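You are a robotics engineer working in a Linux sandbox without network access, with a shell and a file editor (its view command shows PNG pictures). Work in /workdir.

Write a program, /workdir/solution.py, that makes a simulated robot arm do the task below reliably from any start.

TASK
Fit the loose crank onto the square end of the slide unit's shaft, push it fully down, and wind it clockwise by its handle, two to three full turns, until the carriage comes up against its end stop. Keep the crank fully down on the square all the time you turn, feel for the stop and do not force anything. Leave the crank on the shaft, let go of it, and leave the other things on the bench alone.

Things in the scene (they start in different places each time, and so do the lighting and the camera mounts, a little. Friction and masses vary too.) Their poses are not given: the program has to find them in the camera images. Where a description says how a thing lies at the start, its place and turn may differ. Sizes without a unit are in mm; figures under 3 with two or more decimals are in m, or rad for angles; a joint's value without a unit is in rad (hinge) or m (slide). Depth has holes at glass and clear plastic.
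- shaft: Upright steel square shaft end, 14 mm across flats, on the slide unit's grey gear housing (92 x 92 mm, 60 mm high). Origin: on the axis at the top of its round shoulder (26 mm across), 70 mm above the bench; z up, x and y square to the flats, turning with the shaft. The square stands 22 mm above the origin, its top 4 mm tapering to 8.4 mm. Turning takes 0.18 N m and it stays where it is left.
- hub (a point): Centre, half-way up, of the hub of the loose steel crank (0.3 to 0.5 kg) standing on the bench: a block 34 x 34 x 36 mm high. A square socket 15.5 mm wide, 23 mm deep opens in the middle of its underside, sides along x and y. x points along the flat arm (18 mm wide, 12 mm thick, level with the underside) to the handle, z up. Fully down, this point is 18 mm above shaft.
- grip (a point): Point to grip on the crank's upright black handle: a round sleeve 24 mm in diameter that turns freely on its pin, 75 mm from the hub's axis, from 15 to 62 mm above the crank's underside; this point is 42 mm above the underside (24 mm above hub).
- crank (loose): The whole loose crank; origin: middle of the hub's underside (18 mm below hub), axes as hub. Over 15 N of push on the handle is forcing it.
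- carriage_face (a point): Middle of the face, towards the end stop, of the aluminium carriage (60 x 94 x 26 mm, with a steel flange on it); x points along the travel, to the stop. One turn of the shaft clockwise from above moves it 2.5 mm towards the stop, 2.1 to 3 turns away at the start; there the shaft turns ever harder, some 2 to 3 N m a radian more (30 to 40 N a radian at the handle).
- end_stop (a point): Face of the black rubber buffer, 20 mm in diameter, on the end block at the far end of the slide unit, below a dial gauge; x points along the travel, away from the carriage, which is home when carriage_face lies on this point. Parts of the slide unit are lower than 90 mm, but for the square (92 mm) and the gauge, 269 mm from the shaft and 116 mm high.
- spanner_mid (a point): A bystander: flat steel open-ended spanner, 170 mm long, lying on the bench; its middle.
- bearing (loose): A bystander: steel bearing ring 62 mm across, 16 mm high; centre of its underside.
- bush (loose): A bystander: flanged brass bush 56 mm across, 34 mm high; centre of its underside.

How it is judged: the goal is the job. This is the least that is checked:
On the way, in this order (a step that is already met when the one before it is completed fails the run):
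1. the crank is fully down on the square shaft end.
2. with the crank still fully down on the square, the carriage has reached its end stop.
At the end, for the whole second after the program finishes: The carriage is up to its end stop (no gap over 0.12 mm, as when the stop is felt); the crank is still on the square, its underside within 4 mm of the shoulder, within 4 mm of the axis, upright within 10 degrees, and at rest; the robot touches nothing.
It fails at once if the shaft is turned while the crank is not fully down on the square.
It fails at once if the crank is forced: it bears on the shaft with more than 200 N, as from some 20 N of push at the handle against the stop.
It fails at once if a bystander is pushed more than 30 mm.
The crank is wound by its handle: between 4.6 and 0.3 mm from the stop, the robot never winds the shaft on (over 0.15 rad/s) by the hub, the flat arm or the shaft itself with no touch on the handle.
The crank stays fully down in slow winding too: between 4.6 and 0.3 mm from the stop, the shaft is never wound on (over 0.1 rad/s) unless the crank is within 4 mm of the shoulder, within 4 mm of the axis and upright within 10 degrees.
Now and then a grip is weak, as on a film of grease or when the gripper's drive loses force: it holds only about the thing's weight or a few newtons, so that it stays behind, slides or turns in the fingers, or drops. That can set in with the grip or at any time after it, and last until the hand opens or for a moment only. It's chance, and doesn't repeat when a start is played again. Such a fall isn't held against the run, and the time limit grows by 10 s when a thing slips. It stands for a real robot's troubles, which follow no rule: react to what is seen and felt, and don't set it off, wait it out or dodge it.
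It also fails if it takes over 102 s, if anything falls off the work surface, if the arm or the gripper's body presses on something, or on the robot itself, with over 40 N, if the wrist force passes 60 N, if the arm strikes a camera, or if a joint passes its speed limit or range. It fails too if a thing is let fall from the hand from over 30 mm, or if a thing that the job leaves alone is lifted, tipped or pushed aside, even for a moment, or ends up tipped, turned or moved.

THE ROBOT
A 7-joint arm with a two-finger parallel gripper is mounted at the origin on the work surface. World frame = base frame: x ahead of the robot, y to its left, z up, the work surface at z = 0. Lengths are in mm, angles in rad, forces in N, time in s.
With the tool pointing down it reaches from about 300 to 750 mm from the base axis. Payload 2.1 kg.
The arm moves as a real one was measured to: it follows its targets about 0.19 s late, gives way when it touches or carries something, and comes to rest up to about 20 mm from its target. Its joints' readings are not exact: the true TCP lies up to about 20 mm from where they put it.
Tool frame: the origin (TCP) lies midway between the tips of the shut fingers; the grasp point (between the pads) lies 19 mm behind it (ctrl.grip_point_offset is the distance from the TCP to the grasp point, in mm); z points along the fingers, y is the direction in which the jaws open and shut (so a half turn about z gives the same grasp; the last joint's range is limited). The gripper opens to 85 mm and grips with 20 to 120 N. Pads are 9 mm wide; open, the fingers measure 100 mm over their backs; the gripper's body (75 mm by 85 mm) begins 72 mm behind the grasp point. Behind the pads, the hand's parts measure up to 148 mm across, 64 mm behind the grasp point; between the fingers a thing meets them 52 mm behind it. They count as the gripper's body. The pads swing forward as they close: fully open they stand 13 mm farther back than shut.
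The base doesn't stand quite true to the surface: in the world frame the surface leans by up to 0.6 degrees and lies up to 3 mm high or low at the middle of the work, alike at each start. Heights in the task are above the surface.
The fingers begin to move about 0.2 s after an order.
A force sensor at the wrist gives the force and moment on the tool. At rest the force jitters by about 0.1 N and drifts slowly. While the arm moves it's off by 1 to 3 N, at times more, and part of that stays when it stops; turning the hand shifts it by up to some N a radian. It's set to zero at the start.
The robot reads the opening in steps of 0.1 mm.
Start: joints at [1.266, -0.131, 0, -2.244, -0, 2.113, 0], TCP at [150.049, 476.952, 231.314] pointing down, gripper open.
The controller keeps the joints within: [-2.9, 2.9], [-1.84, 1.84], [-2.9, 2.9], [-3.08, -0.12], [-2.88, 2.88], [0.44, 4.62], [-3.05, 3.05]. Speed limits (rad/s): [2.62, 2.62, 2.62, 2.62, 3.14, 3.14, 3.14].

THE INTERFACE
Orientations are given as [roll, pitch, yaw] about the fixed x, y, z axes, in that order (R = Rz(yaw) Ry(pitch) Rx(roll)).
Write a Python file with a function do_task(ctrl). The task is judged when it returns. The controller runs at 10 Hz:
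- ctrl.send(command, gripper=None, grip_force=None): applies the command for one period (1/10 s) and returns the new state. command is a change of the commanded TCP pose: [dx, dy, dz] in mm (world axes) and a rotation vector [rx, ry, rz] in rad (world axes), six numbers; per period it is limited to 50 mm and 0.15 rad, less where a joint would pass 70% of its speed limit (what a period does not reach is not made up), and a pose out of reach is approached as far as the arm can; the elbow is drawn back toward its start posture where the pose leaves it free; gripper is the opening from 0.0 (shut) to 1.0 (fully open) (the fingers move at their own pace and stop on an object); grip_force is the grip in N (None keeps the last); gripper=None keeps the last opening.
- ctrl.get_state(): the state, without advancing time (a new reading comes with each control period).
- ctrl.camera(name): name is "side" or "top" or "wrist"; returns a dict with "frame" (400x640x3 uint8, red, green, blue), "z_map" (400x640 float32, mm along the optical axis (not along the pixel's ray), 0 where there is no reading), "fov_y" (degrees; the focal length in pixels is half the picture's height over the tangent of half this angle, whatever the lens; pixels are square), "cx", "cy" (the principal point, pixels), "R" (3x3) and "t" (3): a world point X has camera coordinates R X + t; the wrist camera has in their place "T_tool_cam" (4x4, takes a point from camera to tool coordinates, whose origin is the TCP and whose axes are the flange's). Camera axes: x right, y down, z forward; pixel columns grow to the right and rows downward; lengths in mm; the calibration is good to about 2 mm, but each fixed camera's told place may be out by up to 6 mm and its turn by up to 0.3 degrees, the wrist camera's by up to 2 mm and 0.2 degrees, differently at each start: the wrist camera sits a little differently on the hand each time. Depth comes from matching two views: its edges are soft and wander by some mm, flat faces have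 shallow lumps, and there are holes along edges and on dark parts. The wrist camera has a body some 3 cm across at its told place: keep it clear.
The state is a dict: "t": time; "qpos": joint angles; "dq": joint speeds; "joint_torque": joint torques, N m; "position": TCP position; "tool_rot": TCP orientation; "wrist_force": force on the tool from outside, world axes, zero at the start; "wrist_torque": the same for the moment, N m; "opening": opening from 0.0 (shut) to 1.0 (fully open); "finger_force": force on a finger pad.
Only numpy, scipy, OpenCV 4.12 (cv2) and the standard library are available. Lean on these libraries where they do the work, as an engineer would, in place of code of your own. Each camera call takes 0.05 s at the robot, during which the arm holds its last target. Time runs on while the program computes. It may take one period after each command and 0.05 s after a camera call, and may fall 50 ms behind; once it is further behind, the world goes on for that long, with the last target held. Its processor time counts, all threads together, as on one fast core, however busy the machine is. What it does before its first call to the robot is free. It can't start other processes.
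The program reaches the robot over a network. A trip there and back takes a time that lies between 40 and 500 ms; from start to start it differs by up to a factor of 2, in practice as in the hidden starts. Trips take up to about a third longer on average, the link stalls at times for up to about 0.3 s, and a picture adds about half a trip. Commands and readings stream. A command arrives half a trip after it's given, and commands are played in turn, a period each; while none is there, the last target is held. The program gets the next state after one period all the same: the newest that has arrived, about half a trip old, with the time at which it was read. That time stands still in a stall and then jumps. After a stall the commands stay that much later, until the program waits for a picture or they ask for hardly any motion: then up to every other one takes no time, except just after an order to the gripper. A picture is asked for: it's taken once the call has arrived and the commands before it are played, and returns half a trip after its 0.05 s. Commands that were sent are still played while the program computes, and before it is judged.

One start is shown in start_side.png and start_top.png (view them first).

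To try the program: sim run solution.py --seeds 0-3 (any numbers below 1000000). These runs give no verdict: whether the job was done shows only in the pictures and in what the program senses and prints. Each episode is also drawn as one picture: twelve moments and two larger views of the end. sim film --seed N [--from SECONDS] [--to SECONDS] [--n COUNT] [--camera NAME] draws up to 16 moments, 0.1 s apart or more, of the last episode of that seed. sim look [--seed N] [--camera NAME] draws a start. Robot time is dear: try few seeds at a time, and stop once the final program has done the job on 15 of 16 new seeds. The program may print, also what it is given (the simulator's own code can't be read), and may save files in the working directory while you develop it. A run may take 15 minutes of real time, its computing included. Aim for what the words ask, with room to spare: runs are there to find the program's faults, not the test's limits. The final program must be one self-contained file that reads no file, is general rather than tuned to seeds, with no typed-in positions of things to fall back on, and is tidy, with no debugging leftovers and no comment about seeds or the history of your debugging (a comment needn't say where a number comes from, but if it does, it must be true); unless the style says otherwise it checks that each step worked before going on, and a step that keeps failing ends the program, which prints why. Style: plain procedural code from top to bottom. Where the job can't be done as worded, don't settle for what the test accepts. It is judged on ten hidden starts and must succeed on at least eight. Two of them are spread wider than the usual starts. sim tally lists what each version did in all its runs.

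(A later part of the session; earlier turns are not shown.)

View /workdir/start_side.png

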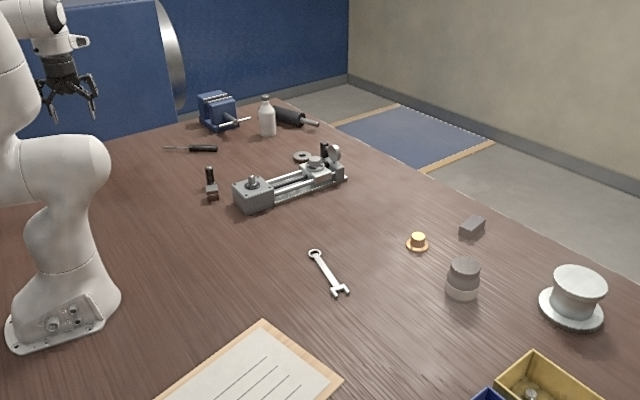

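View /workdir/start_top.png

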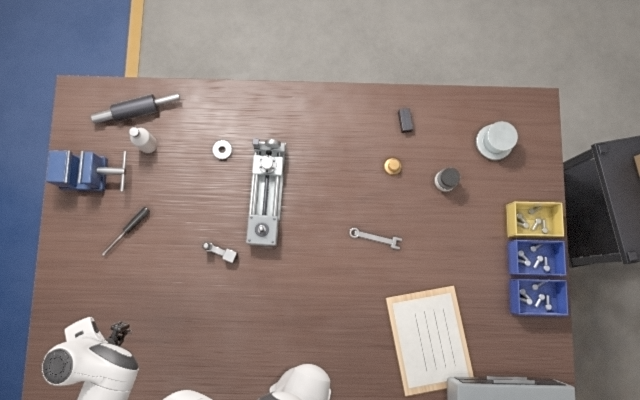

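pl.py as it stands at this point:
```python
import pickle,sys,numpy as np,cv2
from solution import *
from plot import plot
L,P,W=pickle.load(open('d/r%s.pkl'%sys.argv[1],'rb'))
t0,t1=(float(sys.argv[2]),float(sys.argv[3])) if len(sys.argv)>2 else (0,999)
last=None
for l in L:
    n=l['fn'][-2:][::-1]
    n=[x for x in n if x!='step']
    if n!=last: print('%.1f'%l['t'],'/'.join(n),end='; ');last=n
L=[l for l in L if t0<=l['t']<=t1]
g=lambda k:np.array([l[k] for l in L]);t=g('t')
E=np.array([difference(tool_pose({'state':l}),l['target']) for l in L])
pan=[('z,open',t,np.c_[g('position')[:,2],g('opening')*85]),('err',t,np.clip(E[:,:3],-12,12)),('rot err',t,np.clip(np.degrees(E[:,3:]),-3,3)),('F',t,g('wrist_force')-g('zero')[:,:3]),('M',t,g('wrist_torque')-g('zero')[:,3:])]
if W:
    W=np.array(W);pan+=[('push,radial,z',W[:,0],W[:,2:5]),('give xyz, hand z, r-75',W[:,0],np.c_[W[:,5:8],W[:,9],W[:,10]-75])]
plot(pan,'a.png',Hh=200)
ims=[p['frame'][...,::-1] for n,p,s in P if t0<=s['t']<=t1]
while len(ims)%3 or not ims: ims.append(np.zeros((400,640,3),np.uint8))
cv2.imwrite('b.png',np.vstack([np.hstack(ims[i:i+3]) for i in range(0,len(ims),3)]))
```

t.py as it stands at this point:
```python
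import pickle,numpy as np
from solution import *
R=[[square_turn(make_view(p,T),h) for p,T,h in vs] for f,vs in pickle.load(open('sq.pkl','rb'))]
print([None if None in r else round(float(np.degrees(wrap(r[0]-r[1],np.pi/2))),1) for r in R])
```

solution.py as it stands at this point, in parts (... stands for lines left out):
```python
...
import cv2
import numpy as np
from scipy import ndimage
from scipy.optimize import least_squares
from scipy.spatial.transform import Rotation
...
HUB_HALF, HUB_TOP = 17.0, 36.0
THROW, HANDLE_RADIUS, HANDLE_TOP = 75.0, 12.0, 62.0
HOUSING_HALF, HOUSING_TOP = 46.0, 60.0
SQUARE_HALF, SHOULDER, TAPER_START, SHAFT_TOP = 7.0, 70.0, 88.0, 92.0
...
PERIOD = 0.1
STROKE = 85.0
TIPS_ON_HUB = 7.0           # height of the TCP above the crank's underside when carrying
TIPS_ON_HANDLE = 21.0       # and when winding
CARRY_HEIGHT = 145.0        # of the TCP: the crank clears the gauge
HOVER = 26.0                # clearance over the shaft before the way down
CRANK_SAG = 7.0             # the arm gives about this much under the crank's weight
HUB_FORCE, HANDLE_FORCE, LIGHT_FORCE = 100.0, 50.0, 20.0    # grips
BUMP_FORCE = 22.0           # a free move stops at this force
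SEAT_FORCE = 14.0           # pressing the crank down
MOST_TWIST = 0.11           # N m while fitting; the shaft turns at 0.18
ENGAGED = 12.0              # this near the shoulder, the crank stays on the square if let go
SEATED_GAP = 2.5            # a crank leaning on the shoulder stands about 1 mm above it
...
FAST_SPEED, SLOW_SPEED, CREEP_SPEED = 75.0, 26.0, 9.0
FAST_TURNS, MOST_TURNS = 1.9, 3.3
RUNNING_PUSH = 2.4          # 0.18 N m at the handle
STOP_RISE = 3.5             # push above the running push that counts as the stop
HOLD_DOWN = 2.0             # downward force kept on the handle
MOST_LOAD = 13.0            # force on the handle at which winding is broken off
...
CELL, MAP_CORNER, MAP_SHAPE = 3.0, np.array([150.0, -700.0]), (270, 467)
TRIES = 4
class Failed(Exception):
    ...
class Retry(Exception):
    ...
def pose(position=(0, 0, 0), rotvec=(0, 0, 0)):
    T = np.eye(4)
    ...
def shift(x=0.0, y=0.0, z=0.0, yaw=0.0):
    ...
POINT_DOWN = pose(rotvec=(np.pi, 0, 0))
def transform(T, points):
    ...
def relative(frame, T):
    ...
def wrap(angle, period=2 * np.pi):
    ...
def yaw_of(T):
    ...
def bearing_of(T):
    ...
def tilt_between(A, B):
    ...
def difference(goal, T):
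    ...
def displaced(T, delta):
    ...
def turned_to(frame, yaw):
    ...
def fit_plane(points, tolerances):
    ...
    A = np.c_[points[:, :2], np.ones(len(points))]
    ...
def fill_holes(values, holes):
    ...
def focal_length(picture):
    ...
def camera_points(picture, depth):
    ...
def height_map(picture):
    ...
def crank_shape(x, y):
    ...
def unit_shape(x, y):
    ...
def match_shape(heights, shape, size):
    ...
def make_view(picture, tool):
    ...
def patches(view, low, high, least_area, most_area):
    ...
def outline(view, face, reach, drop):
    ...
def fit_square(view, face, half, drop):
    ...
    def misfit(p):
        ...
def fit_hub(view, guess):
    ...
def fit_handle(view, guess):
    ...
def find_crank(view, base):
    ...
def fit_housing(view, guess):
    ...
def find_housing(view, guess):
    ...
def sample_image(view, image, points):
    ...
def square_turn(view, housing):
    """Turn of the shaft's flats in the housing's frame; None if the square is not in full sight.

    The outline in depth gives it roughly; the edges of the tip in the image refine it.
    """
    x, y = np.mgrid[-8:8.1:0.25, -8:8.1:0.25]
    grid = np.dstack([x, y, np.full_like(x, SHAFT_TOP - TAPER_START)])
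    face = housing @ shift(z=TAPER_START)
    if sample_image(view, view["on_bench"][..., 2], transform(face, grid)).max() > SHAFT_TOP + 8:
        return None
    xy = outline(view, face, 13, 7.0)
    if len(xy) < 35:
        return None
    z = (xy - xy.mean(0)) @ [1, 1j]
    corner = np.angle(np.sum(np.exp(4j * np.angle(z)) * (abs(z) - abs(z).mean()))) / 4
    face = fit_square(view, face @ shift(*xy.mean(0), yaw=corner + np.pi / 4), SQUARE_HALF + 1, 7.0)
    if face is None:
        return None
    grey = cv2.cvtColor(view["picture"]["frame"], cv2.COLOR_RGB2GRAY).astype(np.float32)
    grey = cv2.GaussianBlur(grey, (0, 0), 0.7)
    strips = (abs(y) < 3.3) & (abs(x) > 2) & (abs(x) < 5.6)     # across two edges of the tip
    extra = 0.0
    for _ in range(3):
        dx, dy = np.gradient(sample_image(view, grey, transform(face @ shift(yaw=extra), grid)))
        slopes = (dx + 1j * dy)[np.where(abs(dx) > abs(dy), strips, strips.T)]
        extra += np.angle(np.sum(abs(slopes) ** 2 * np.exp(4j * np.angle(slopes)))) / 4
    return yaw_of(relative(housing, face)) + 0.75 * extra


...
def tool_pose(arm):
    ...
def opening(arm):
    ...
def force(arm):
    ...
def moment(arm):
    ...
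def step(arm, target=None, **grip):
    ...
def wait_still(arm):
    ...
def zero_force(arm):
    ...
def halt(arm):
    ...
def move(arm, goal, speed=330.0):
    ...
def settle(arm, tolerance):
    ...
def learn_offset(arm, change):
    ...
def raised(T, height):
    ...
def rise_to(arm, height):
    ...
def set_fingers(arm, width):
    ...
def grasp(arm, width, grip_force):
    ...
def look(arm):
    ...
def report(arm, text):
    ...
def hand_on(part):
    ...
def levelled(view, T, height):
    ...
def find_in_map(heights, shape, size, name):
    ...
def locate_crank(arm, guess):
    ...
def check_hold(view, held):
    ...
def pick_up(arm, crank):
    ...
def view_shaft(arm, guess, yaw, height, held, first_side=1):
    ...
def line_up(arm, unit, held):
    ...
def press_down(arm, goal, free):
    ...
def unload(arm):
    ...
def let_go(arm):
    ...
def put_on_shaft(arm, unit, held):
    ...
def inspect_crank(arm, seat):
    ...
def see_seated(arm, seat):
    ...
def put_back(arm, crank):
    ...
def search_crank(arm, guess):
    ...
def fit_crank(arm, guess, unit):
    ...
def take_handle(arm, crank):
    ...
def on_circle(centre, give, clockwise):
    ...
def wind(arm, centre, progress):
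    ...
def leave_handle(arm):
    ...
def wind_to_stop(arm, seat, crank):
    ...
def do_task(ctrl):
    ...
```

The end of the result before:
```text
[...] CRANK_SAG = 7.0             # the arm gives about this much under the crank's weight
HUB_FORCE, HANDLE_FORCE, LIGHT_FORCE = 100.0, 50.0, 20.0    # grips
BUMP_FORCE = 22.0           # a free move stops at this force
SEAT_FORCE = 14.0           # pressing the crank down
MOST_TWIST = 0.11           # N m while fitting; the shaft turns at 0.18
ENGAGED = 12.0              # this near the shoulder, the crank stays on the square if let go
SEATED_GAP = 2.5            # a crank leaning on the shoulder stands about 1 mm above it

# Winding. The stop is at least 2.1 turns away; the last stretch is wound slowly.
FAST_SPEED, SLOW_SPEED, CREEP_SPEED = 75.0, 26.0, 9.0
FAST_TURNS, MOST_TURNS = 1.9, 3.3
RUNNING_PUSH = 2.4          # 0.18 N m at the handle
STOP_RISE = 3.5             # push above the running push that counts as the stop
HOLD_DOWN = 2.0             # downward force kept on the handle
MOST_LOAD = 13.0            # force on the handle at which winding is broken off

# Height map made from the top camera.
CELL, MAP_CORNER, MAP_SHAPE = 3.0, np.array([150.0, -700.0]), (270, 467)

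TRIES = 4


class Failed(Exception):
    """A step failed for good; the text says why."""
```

```bash
cd /workdir; sed -i 's/"""Bring the socket over the square; returns the crank.s seated pose and its pose in the hand."""/"""Bring the socket over the square; returns the crank'"'"'s poses when seated and in the hand."""/' solution.py; sim run solution.py --seeds 1000-1007
```

```text
seed 1000: ran (61.83 s, 0.98 s of it while the program computed)
  peaks (forces smoothed over 0.04 s; joint_speed as a share of its limit): {'wrist_N': 14.14, 'joint_speed': 0.42}
  printed:
     21.1 s  pressed down, -0.3 mm left to go, twist up to 0.03 N m
     25.1 s  the crank is seen fully down (1.0 mm)
     56.0 s  stop felt after 2.42 turns, at 7.9 N
     60.5 s  the crank is seen fully down (0.1 mm)
     60.5 s  done: the carriage is at its stop and the crank is fully down
seed 1001: ran (59.73 s, 1.08 s of it while the program computed)
  peaks (forces smoothed over 0.04 s; joint_speed as a share of its limit): {'wrist_N': 11.34, 'joint_speed': 0.42}
  printed:
     22.7 s  pressed down, 0.0 mm left to go, twist up to 0.03 N m
     26.2 s  the crank is seen fully down (0.4 mm)
     53.4 s  stop felt after 2.20 turns, at 8.5 N
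     58.3 s  the crank is seen fully down (0.2 mm)
     58.3 s  done: the carriage is at its stop and the crank is fully down
seed 1002: ran (72.43 s, 0.95 s of it while the program computed)
  peaks (forces smoothed over 0.04 s; joint_speed as a share of its limit): {'wrist_N': 13.34, 'joint_speed': 0.39}
  printed:
     24.4 s  pressed down, -0.1 mm left to go, twist up to 0.02 N m
     28.2 s  the crank is seen fully down (0.7 mm)
     65.9 s  stop felt after 2.81 turns, at 9.1 N
     71.1 s  the crank is seen fully down (0.4 mm)
     71.1 s  done: the carriage is at its stop and the crank is fully down
seed 1003: ran (70.38 s, 1.01 s of it while the program computed)
  peaks (forces smoothed over 0.04 s; joint_speed as a share of its limit): {'wrist_N': 13.91, 'joint_speed': 0.41}
  printed:
     20.8 s  pressed down, -0.0 mm left to go, twist up to 0.02 N m
     24.8 s  the crank is seen fully down (1.2 mm)
     64.0 s  stop felt after 2.85 turns, at 8.0 N
     69.0 s  the crank is seen fully down (0.1 mm)
     69.0 s  done: the carriage is at its stop and the crank is fully down
seed 1004: ran (61.97 s, 0.97 s of it while the program computed)
  peaks (forces smoothed over 0.04 s; joint_speed as a share of its limit): {'wrist_N': 13.31, 'joint_speed': 0.42}
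  printed:
     22.9 s  pressed down, -0.9 mm left to go, twist up to 0.04 N m
     26.7 s  the crank is seen fully down (0.5 mm)
     55.9 s  stop felt after 2.34 turns, at 7.5 N
     60.6 s  the crank is seen fully down (-0.4 mm)
     60.6 s  done: the carriage is at its stop and the crank is fully down
seed 1005: stopped at 102.01 s: out of time (102.01 s, 1.79 s of it while the program computed)
  peaks (forces smoothed over 0.04 s; joint_speed as a share of its limit): {'wrist_N': 14.71, 'joint_speed': 0.39}
  printed:
     26.7 s  pressed down, 18.6 mm left to go, twist up to 0.05 N m
     40.6 s  pressed down, 18.3 mm left to go, twist up to 0.04 N m
     53.7 s  pressed down, 18.6 mm left to go, twist up to 0.07 N m
     54.3 s  fitting: the socket does not go onto the square
     81.4 s  pressed down, -0.0 mm left to go, twist up to 0.03 N m
     85.3 s  the crank is seen fully down (0.2 mm)
seed 1006: ran (58.48 s, 1.0 s of it while the program computed)
  peaks (forces smoothed over 0.04 s; joint_speed as a share of its limit): {'wrist_N': 12.55, 'joint_speed': 0.37}
  printed:
     21.6 s  pressed down, 0.1 mm left to go, twist up to 0.03 N m
     25.3 s  the crank is seen fully down (0.7 mm)
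     52.9 s  stop felt after 2.23 turns, at 7.0 N
     57.1 s  the crank is seen fully down (0.3 mm)
     57.1 s  done: the carriage is at its stop and the crank is fully down
seed 1007: ran (67.25 s, 1.06 s of it while the program computed)
  peaks (forces smoothed over 0.04 s; joint_speed as a share of its limit): {'wrist_N': 13.47, 'joint_speed': 0.41}
  printed:
     22.9 s  pressed down, -0.2 mm left to go, twist up to 0.05 N m
     26.6 s  the crank is seen fully down (0.4 mm)
     61.2 s  stop felt after 2.63 turns, at 7.8 N
     65.9 s  the crank is seen fully down (0.0 mm)
     65.9 s  done: the carriage is at its stop and the crank is fully down
seed 1000 drawn, picture: /workdir/pics/film_45_1000.png
seed 1001 drawn, picture: /workdir/pics/film_45_1001.png
seed 1002 drawn, picture: /workdir/pics/film_45_1002.png
seed 1003 drawn, picture: /workdir/pics/film_45_1003.png
seed 1004 drawn, picture: /workdir/pics/film_45_1004.png
seed 1005 drawn, picture: /workdir/pics/film_45_1005.png
seed 1006 drawn, picture: /workdir/pics/film_45_1006.png
seed 1007 drawn, picture: /workdir/pics/film_45_1007.png
8 run
```

```bash
cd /workdir; cat solution.py wrap.py > dev.py; cat >> dev.py <<'E'
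_lu=line_up;_n=[0]
def line_up(a,u,h):
    _n[0]+=1
    if _n[0]>1: raise Failed('DEV')
    r=_lu(a,u,h);print('seat',r[0].round(3),'held',r[1].round(3));return r
_ch=check_hold
def check_hold(v,h):
    n=_ch(v,h);print('hold',n[:3,3].round(1),np.degrees(difference(n,h)[3:]).round(1),np.degrees(yaw_of(n)).round(1));return n
_vs=view_shaft
def view_shaft(*a,**k):
    h,t=_vs(*a,**k);print('shaft',h[:3,3].round(1),np.degrees([yaw_of(h),t]).round(1));return h,t
E
sim run dev.py --seeds 1005 | tee o.txt; k=$(awk '/log /{print $2}' o.txt); python3 pl.py $k
```

View /workdir/a.png

View /workdir/b.png

```text
seed 1005: ran (77.3 s, 1.36 s of it while the program computed)
  peaks (forces smoothed over 0.04 s; joint_speed as a share of its limit): {'wrist_N': 14.05, 'joint_speed': 0.34}
  printed:
    hold [ 1.3 -1.8  7.3] [0.2 0.4 1. ] -179.0
    hold [ 0.9 -1.7  7.3] [ 0.1 -0.3 -0.1] -179.1
    hold [ 0.9 -1.5  7.3] [-0.2 -0.2  0. ] -179.0
    shaft [445.9 -27.6   8.6] [5.  0.3]
    hold [ 0.8 -1.8  7.3] [ 0.  -0.4 -0.1] -179.1
    hold [ 1.  -1.6  7.3] [ 0.1 -0.1  0. ] -179.0
    shaft [446.3 -27.8   8.5] [ 5.3 89.8]
    hold [ 0.7 -1.9  7.3] [ 0.1 -0.4 -0.6] -179.7
    seat [[ 9.40000e-02  9.95000e-01 -2.70000e-02  4.43757e+02]
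     [-9.96000e-01  9.40000e-02  9.00000e-03 -2.95990e+01]
     [ 1.10000e-02  2.60000e-02  1.00000e+00  7.73260e+01]
     [ 0.00000e+00  0.00000e+00  0.00000e+00  1.00000e+00]] held [[-1.000e+00 -6.000e-03  2.000e-03  6.520e-01]
     [-6.000e-03  1.000e+00  4.000e-03 -1.915e+00]
     [-2.000e-03  4.000e-03 -1.000e+00  7.274e+00]
     [ 0.000e+00  0.000e+00  0.000e+00  1.000e+00]]
     28.6 s  pressed down, -0.4 mm left to go, twist up to 0.02 N m
     32.7 s  the crank is seen fully down (0.3 mm)
     71.3 s  stop felt after 2.81 turns, at 8.5 N
     75.8 s  the crank is seen fully down (0.0 mm)
     75.8 s  done: the carriage is at its stop and the crank is fully down
    log 3234
seed 1005 drawn, picture: /workdir/pics/film_46_1005.png
1 run
1.2 fit_crank/search_crank; 5.1 fit_crank/pick_up; 11.6 fit_crank/put_on_shaft; 30.6 fit_crank/see_seated; 32.9 wind_to_stop/take_handle; 41.3 wind_to_stop/wind; 73.6 see_seated/inspect_crank;
```

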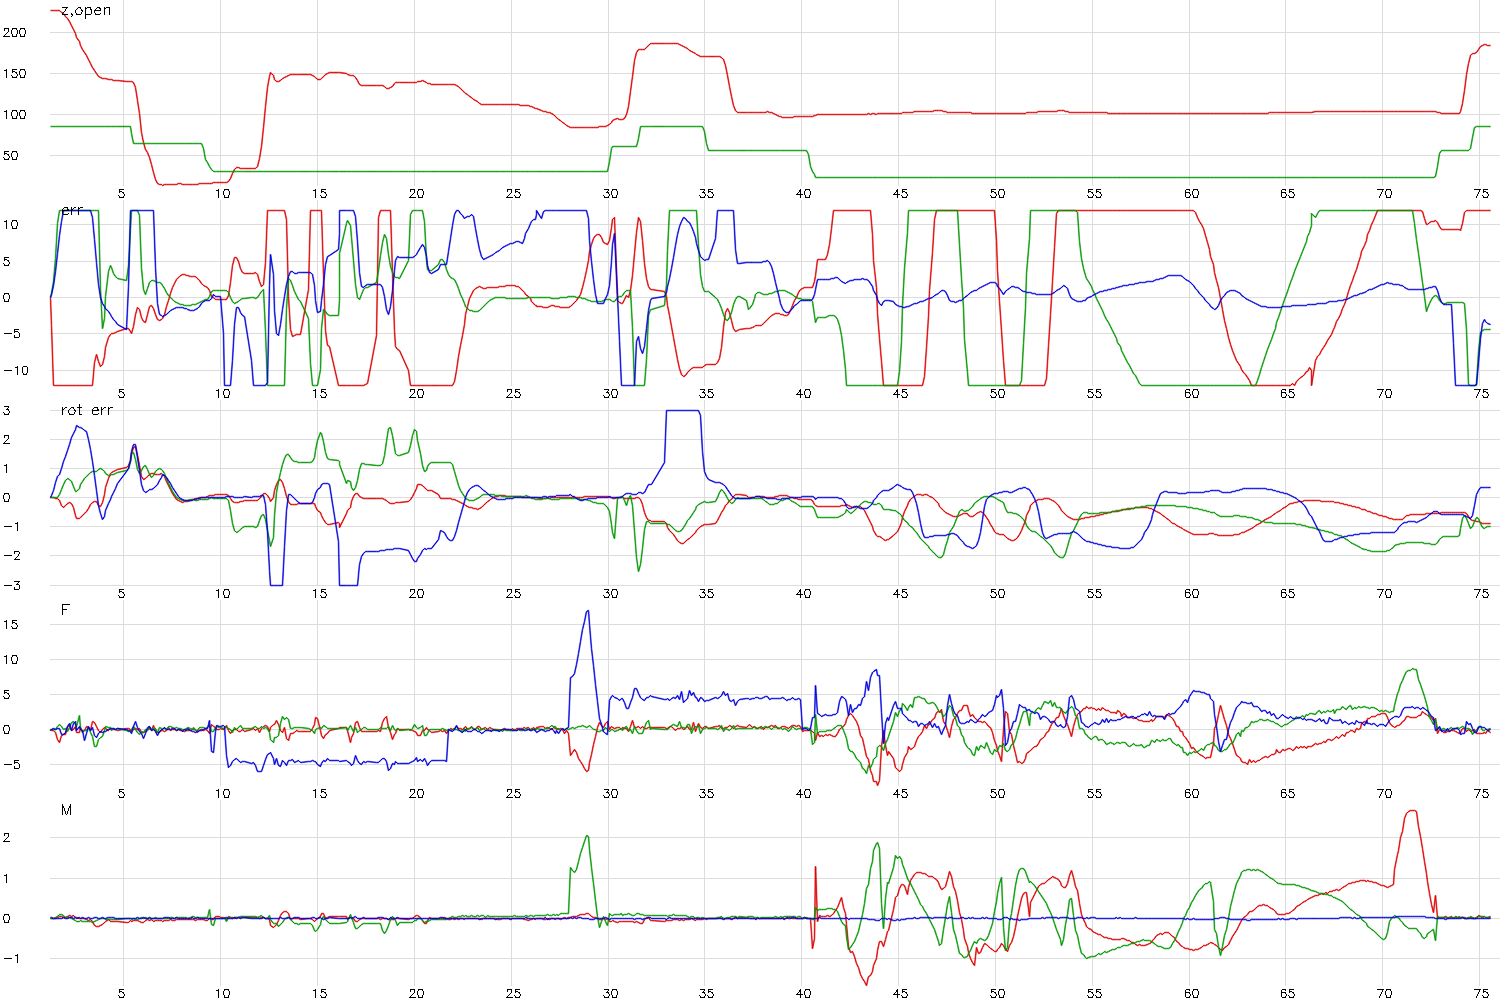

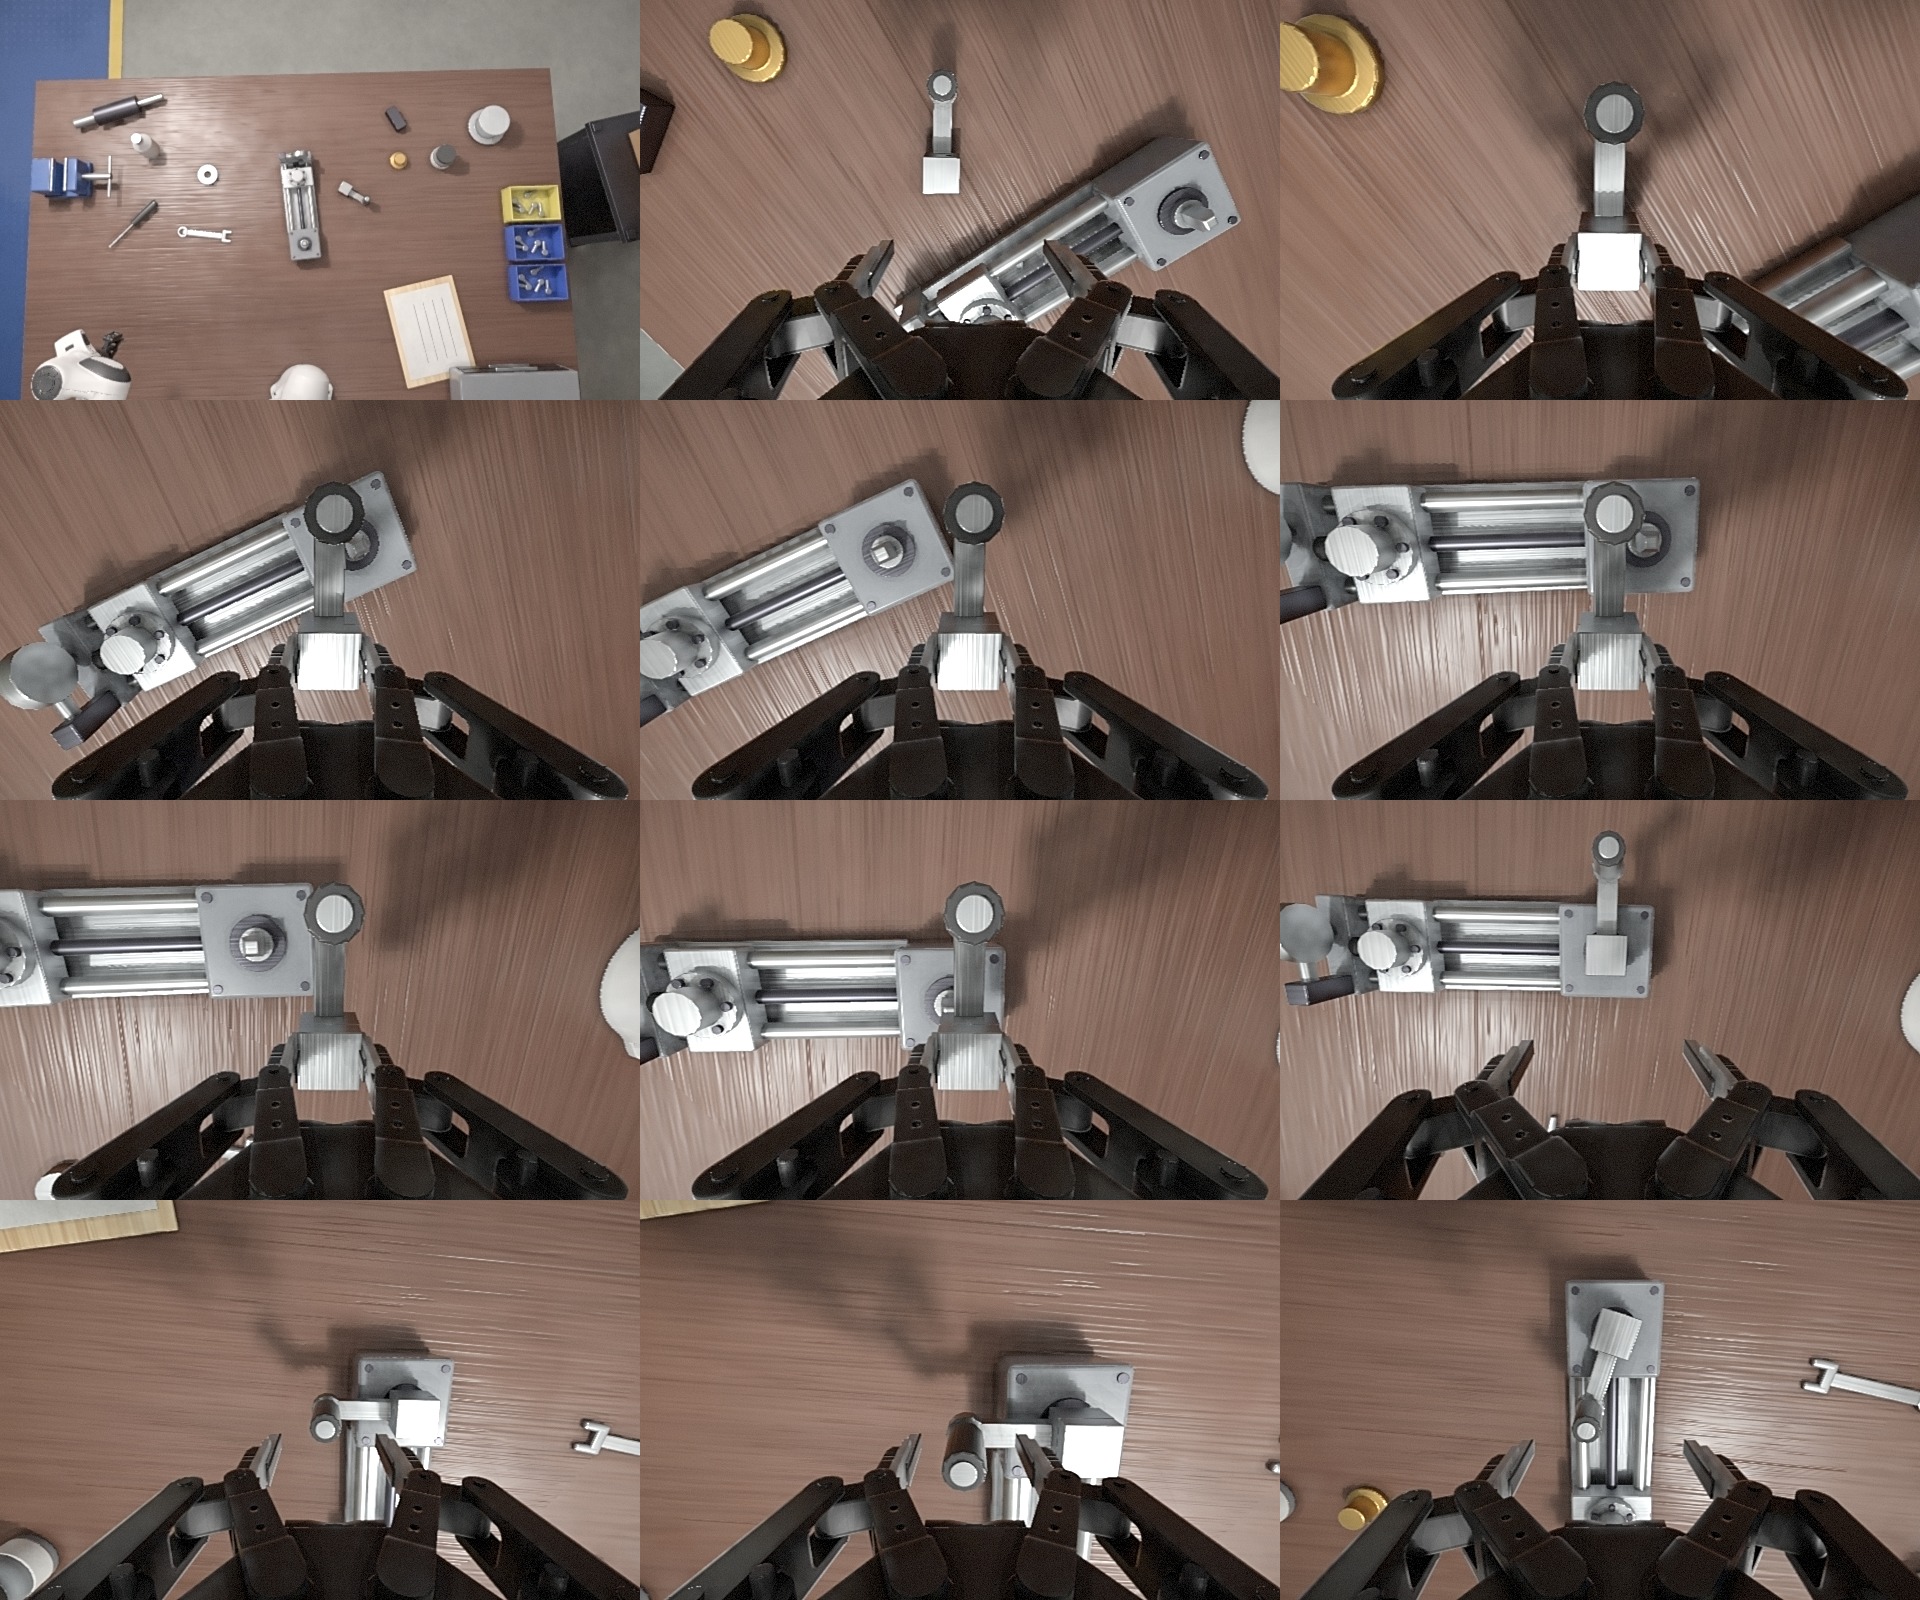

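```bash
cd /workdir; cat > t.py <<'E'
import pickle,numpy as np,inspect
from solution import *
src=inspect.getsource(square_turn).replace("> SHAFT_TOP + 8","> 999").replace('return yaw_of(relative(housing, face)) + 0.75 * extra','return np.degrees([wrap(yaw_of(relative(housing, face)),np.pi/2),extra,wrap(corner+np.pi/4,np.pi/2)]),len(xy),face,xy')
exec(src)
L,P,W=pickle.load(open('d/r3234.pkl','rb'));ims=[]
for n,p,s in P[3:7]:
    v=make_view(p,tool_pose({'state':s}));g=shift(446,-28,8,.09);h=find_housing(v,g);print(h is not None,end=' ')
    h=fit_housing(v,g);print(h[:3,3].round(1),np.degrees(yaw_of(h)).round(1));r=square_turn(v,h);print(r and r[:2])
    x,y=np.mgrid[-16:16:.08,-16:16:.08];G=transform(h@shift(z=92),np.dstack([x,y,0*x]))
    ims.append(np.vstack([np.clip(sample_image(v,p['frame'][...,::-1],G)*1.5,0,255).astype(np.uint8),cv2.applyColorMap(np.clip((sample_image(v,v['on_bench'][...,2],G)-55)*5,0,255).astype(np.uint8),cv2.COLORMAP_TURBO)]))
cv2.imwrite('a.png',np.hstack(ims))
E
python3 t.py
```

View /workdir/a.png

View /workdir/pics/film_45_1005.png

```text
True [446.4 -30.1   7. ] 5.0
(array([  0.10532741,  11.62677233, -25.11279507]), 35)
True [445.9 -27.6   8.6] 5.0
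(array([0.27551224, 0.05813829, 0.29688985]), 64)
True [447.3 -29.6   7.2] 5.5
(array([ 1.18774292, -2.89106753, -0.90205557]), 64)
True [446.3 -27.8   8.5] 5.3
(array([-1.08615   ,  1.1319903 , -1.06521126]), 76)
```

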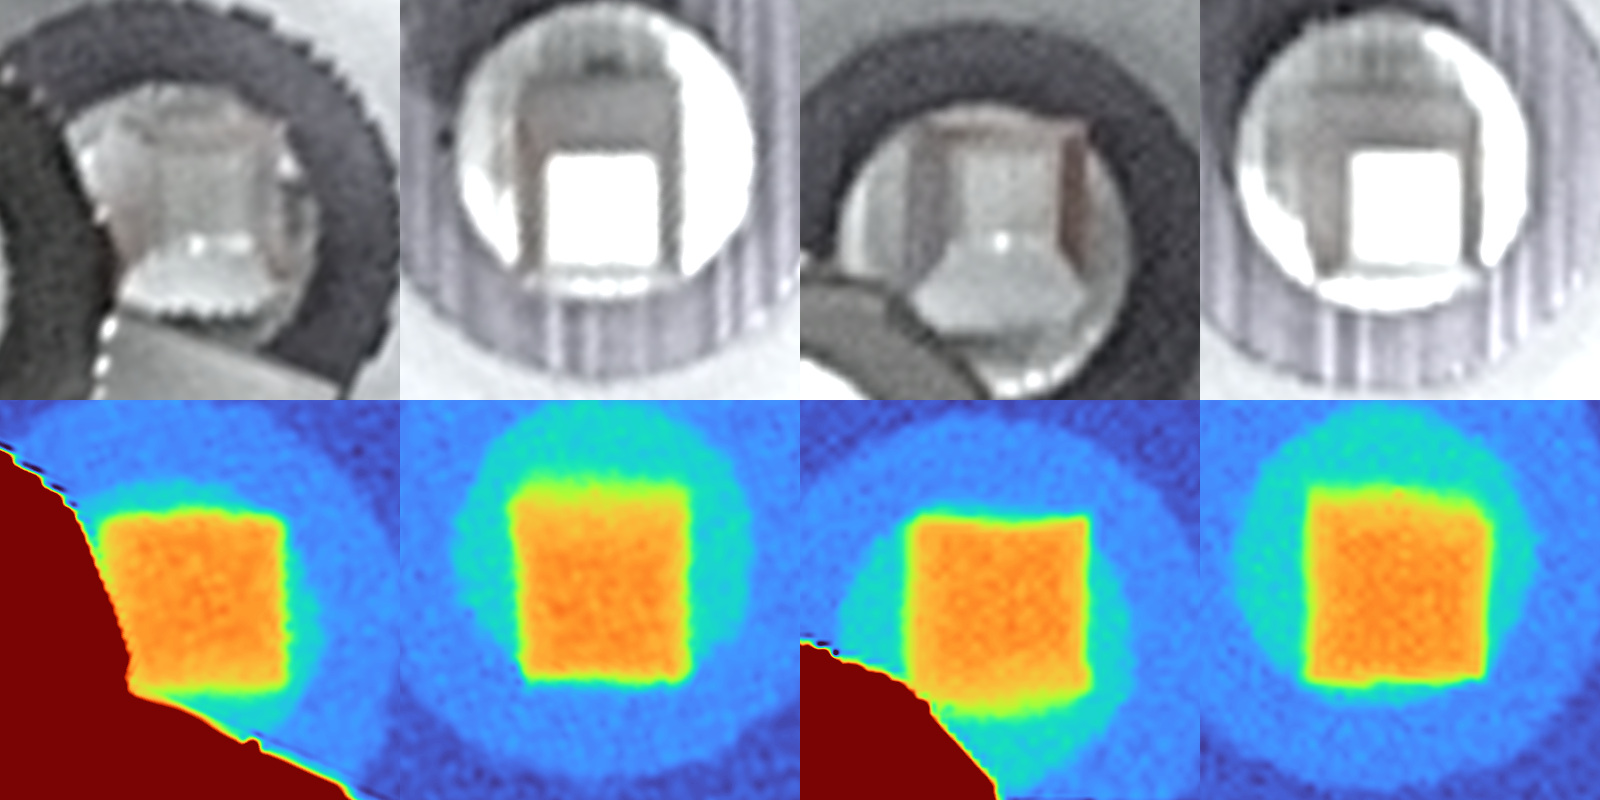

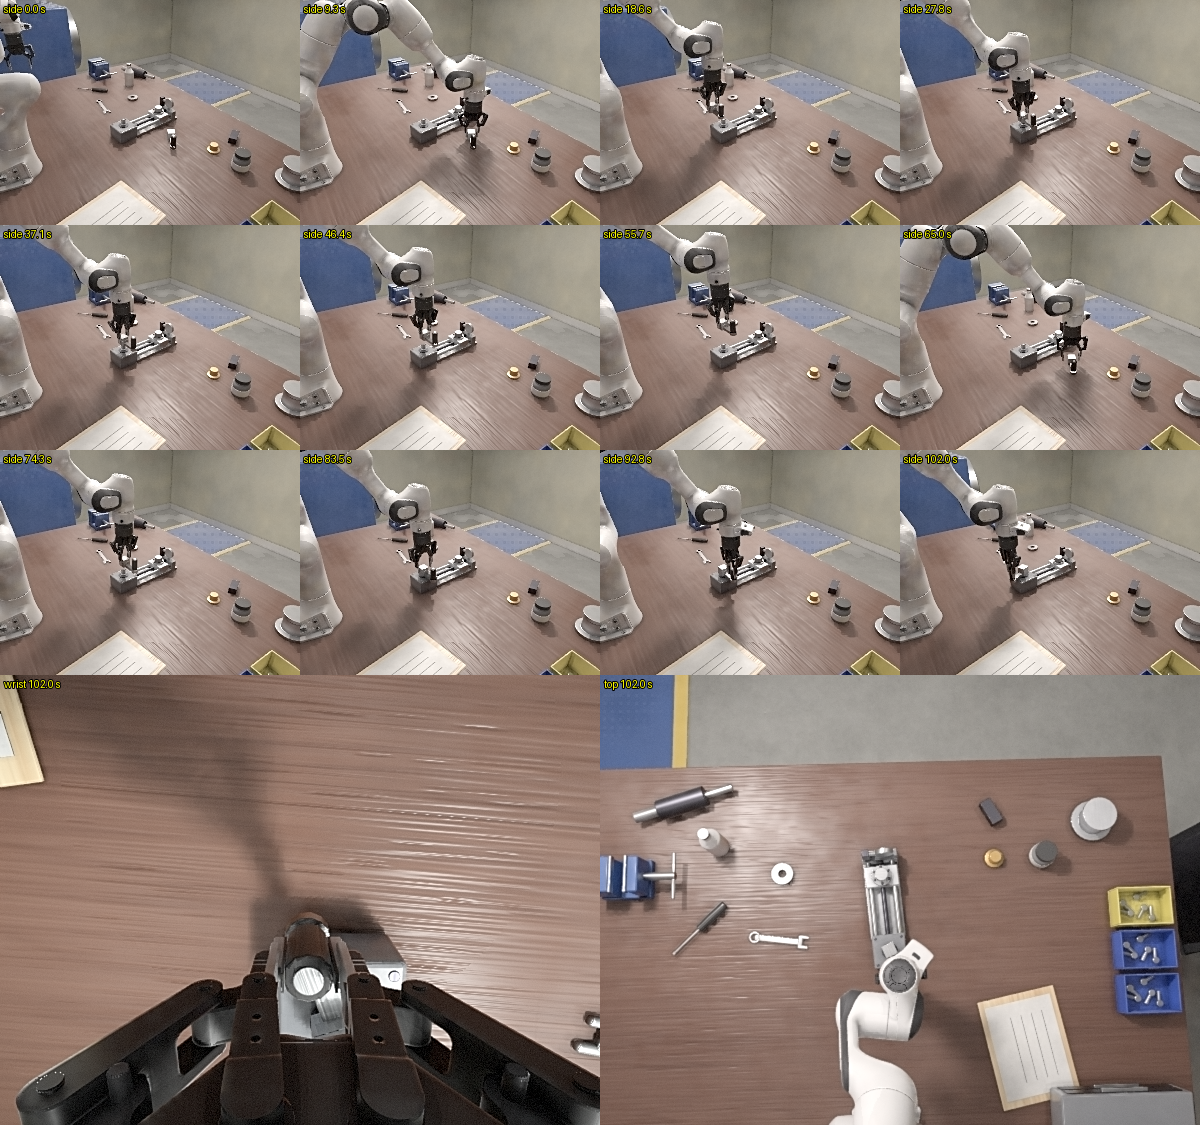

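```bash
cd /workdir; cat solution.py wrap.py > devf.py; cat >> devf.py <<'E'
def put_on_shaft(arm,unit,held):
    seat,held=line_up(arm,unit,held)
    for e in ((2.2,0,0),(-2.2,0,0),(0,2.2,0),(0,-2.2,0),(2,2,3),(0,0,8.5),(0,0,-8.5),(-1.5,1.5,-5)):
        g=seat@shift(e[0],e[1],0,np.radians(e[2]))@np.linalg.inv(held)
        move(arm,raised(arm['target'],62),100);move(arm,raised(g,45));wait_still(arm);print(e);press_down(arm,g,22);unload(arm)
    raise Failed('DEV')
E
sim run devf.py --seeds 1005 | tee o.txt; python3 pl.py 3234 20 102
```

View /workdir/a.png

```text
seed 1005: ran (89.78 s, 1.12 s of it while the program computed)
  peaks (forces smoothed over 0.04 s; joint_speed as a share of its limit): {'wrist_N': 14.28, 'joint_speed': 0.3}
  printed:
    (2.2, 0, 0)
     28.3 s  pressed down, -0.4 mm left to go, twist up to 0.04 N m
    (-2.2, 0, 0)
     37.6 s  pressed down, -0.4 mm left to go, twist up to 0.03 N m
    (0, 2.2, 0)
     47.0 s  pressed down, -0.4 mm left to go, twist up to 0.03 N m
    (0, -2.2, 0)
     54.3 s  pressed down, -0.5 mm left to go, twist up to 0.03 N m
    (2, 2, 3)
     62.5 s  pressed down, 18.1 mm left to go, twist up to 0.04 N m
    (0, 0, 8.5)
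     70.3 s  pressed down, 17.8 mm left to go, twist up to 0.04 N m
    (0, 0, -8.5)
     78.2 s  pressed down, -0.4 mm left to go, twist up to 0.06 N m
    (-1.5, 1.5, -5)
     87.3 s  pressed down, -0.4 mm left to go, twist up to 0.03 N m
     88.1 s  giving up: DEV
    log 3234
seed 1005 drawn, picture: /workdir/pics/film_47_1005.png
1 run
1.2 fit_crank/search_crank; 5.1 fit_crank/pick_up; 11.6 fit_crank/put_on_shaft;
```

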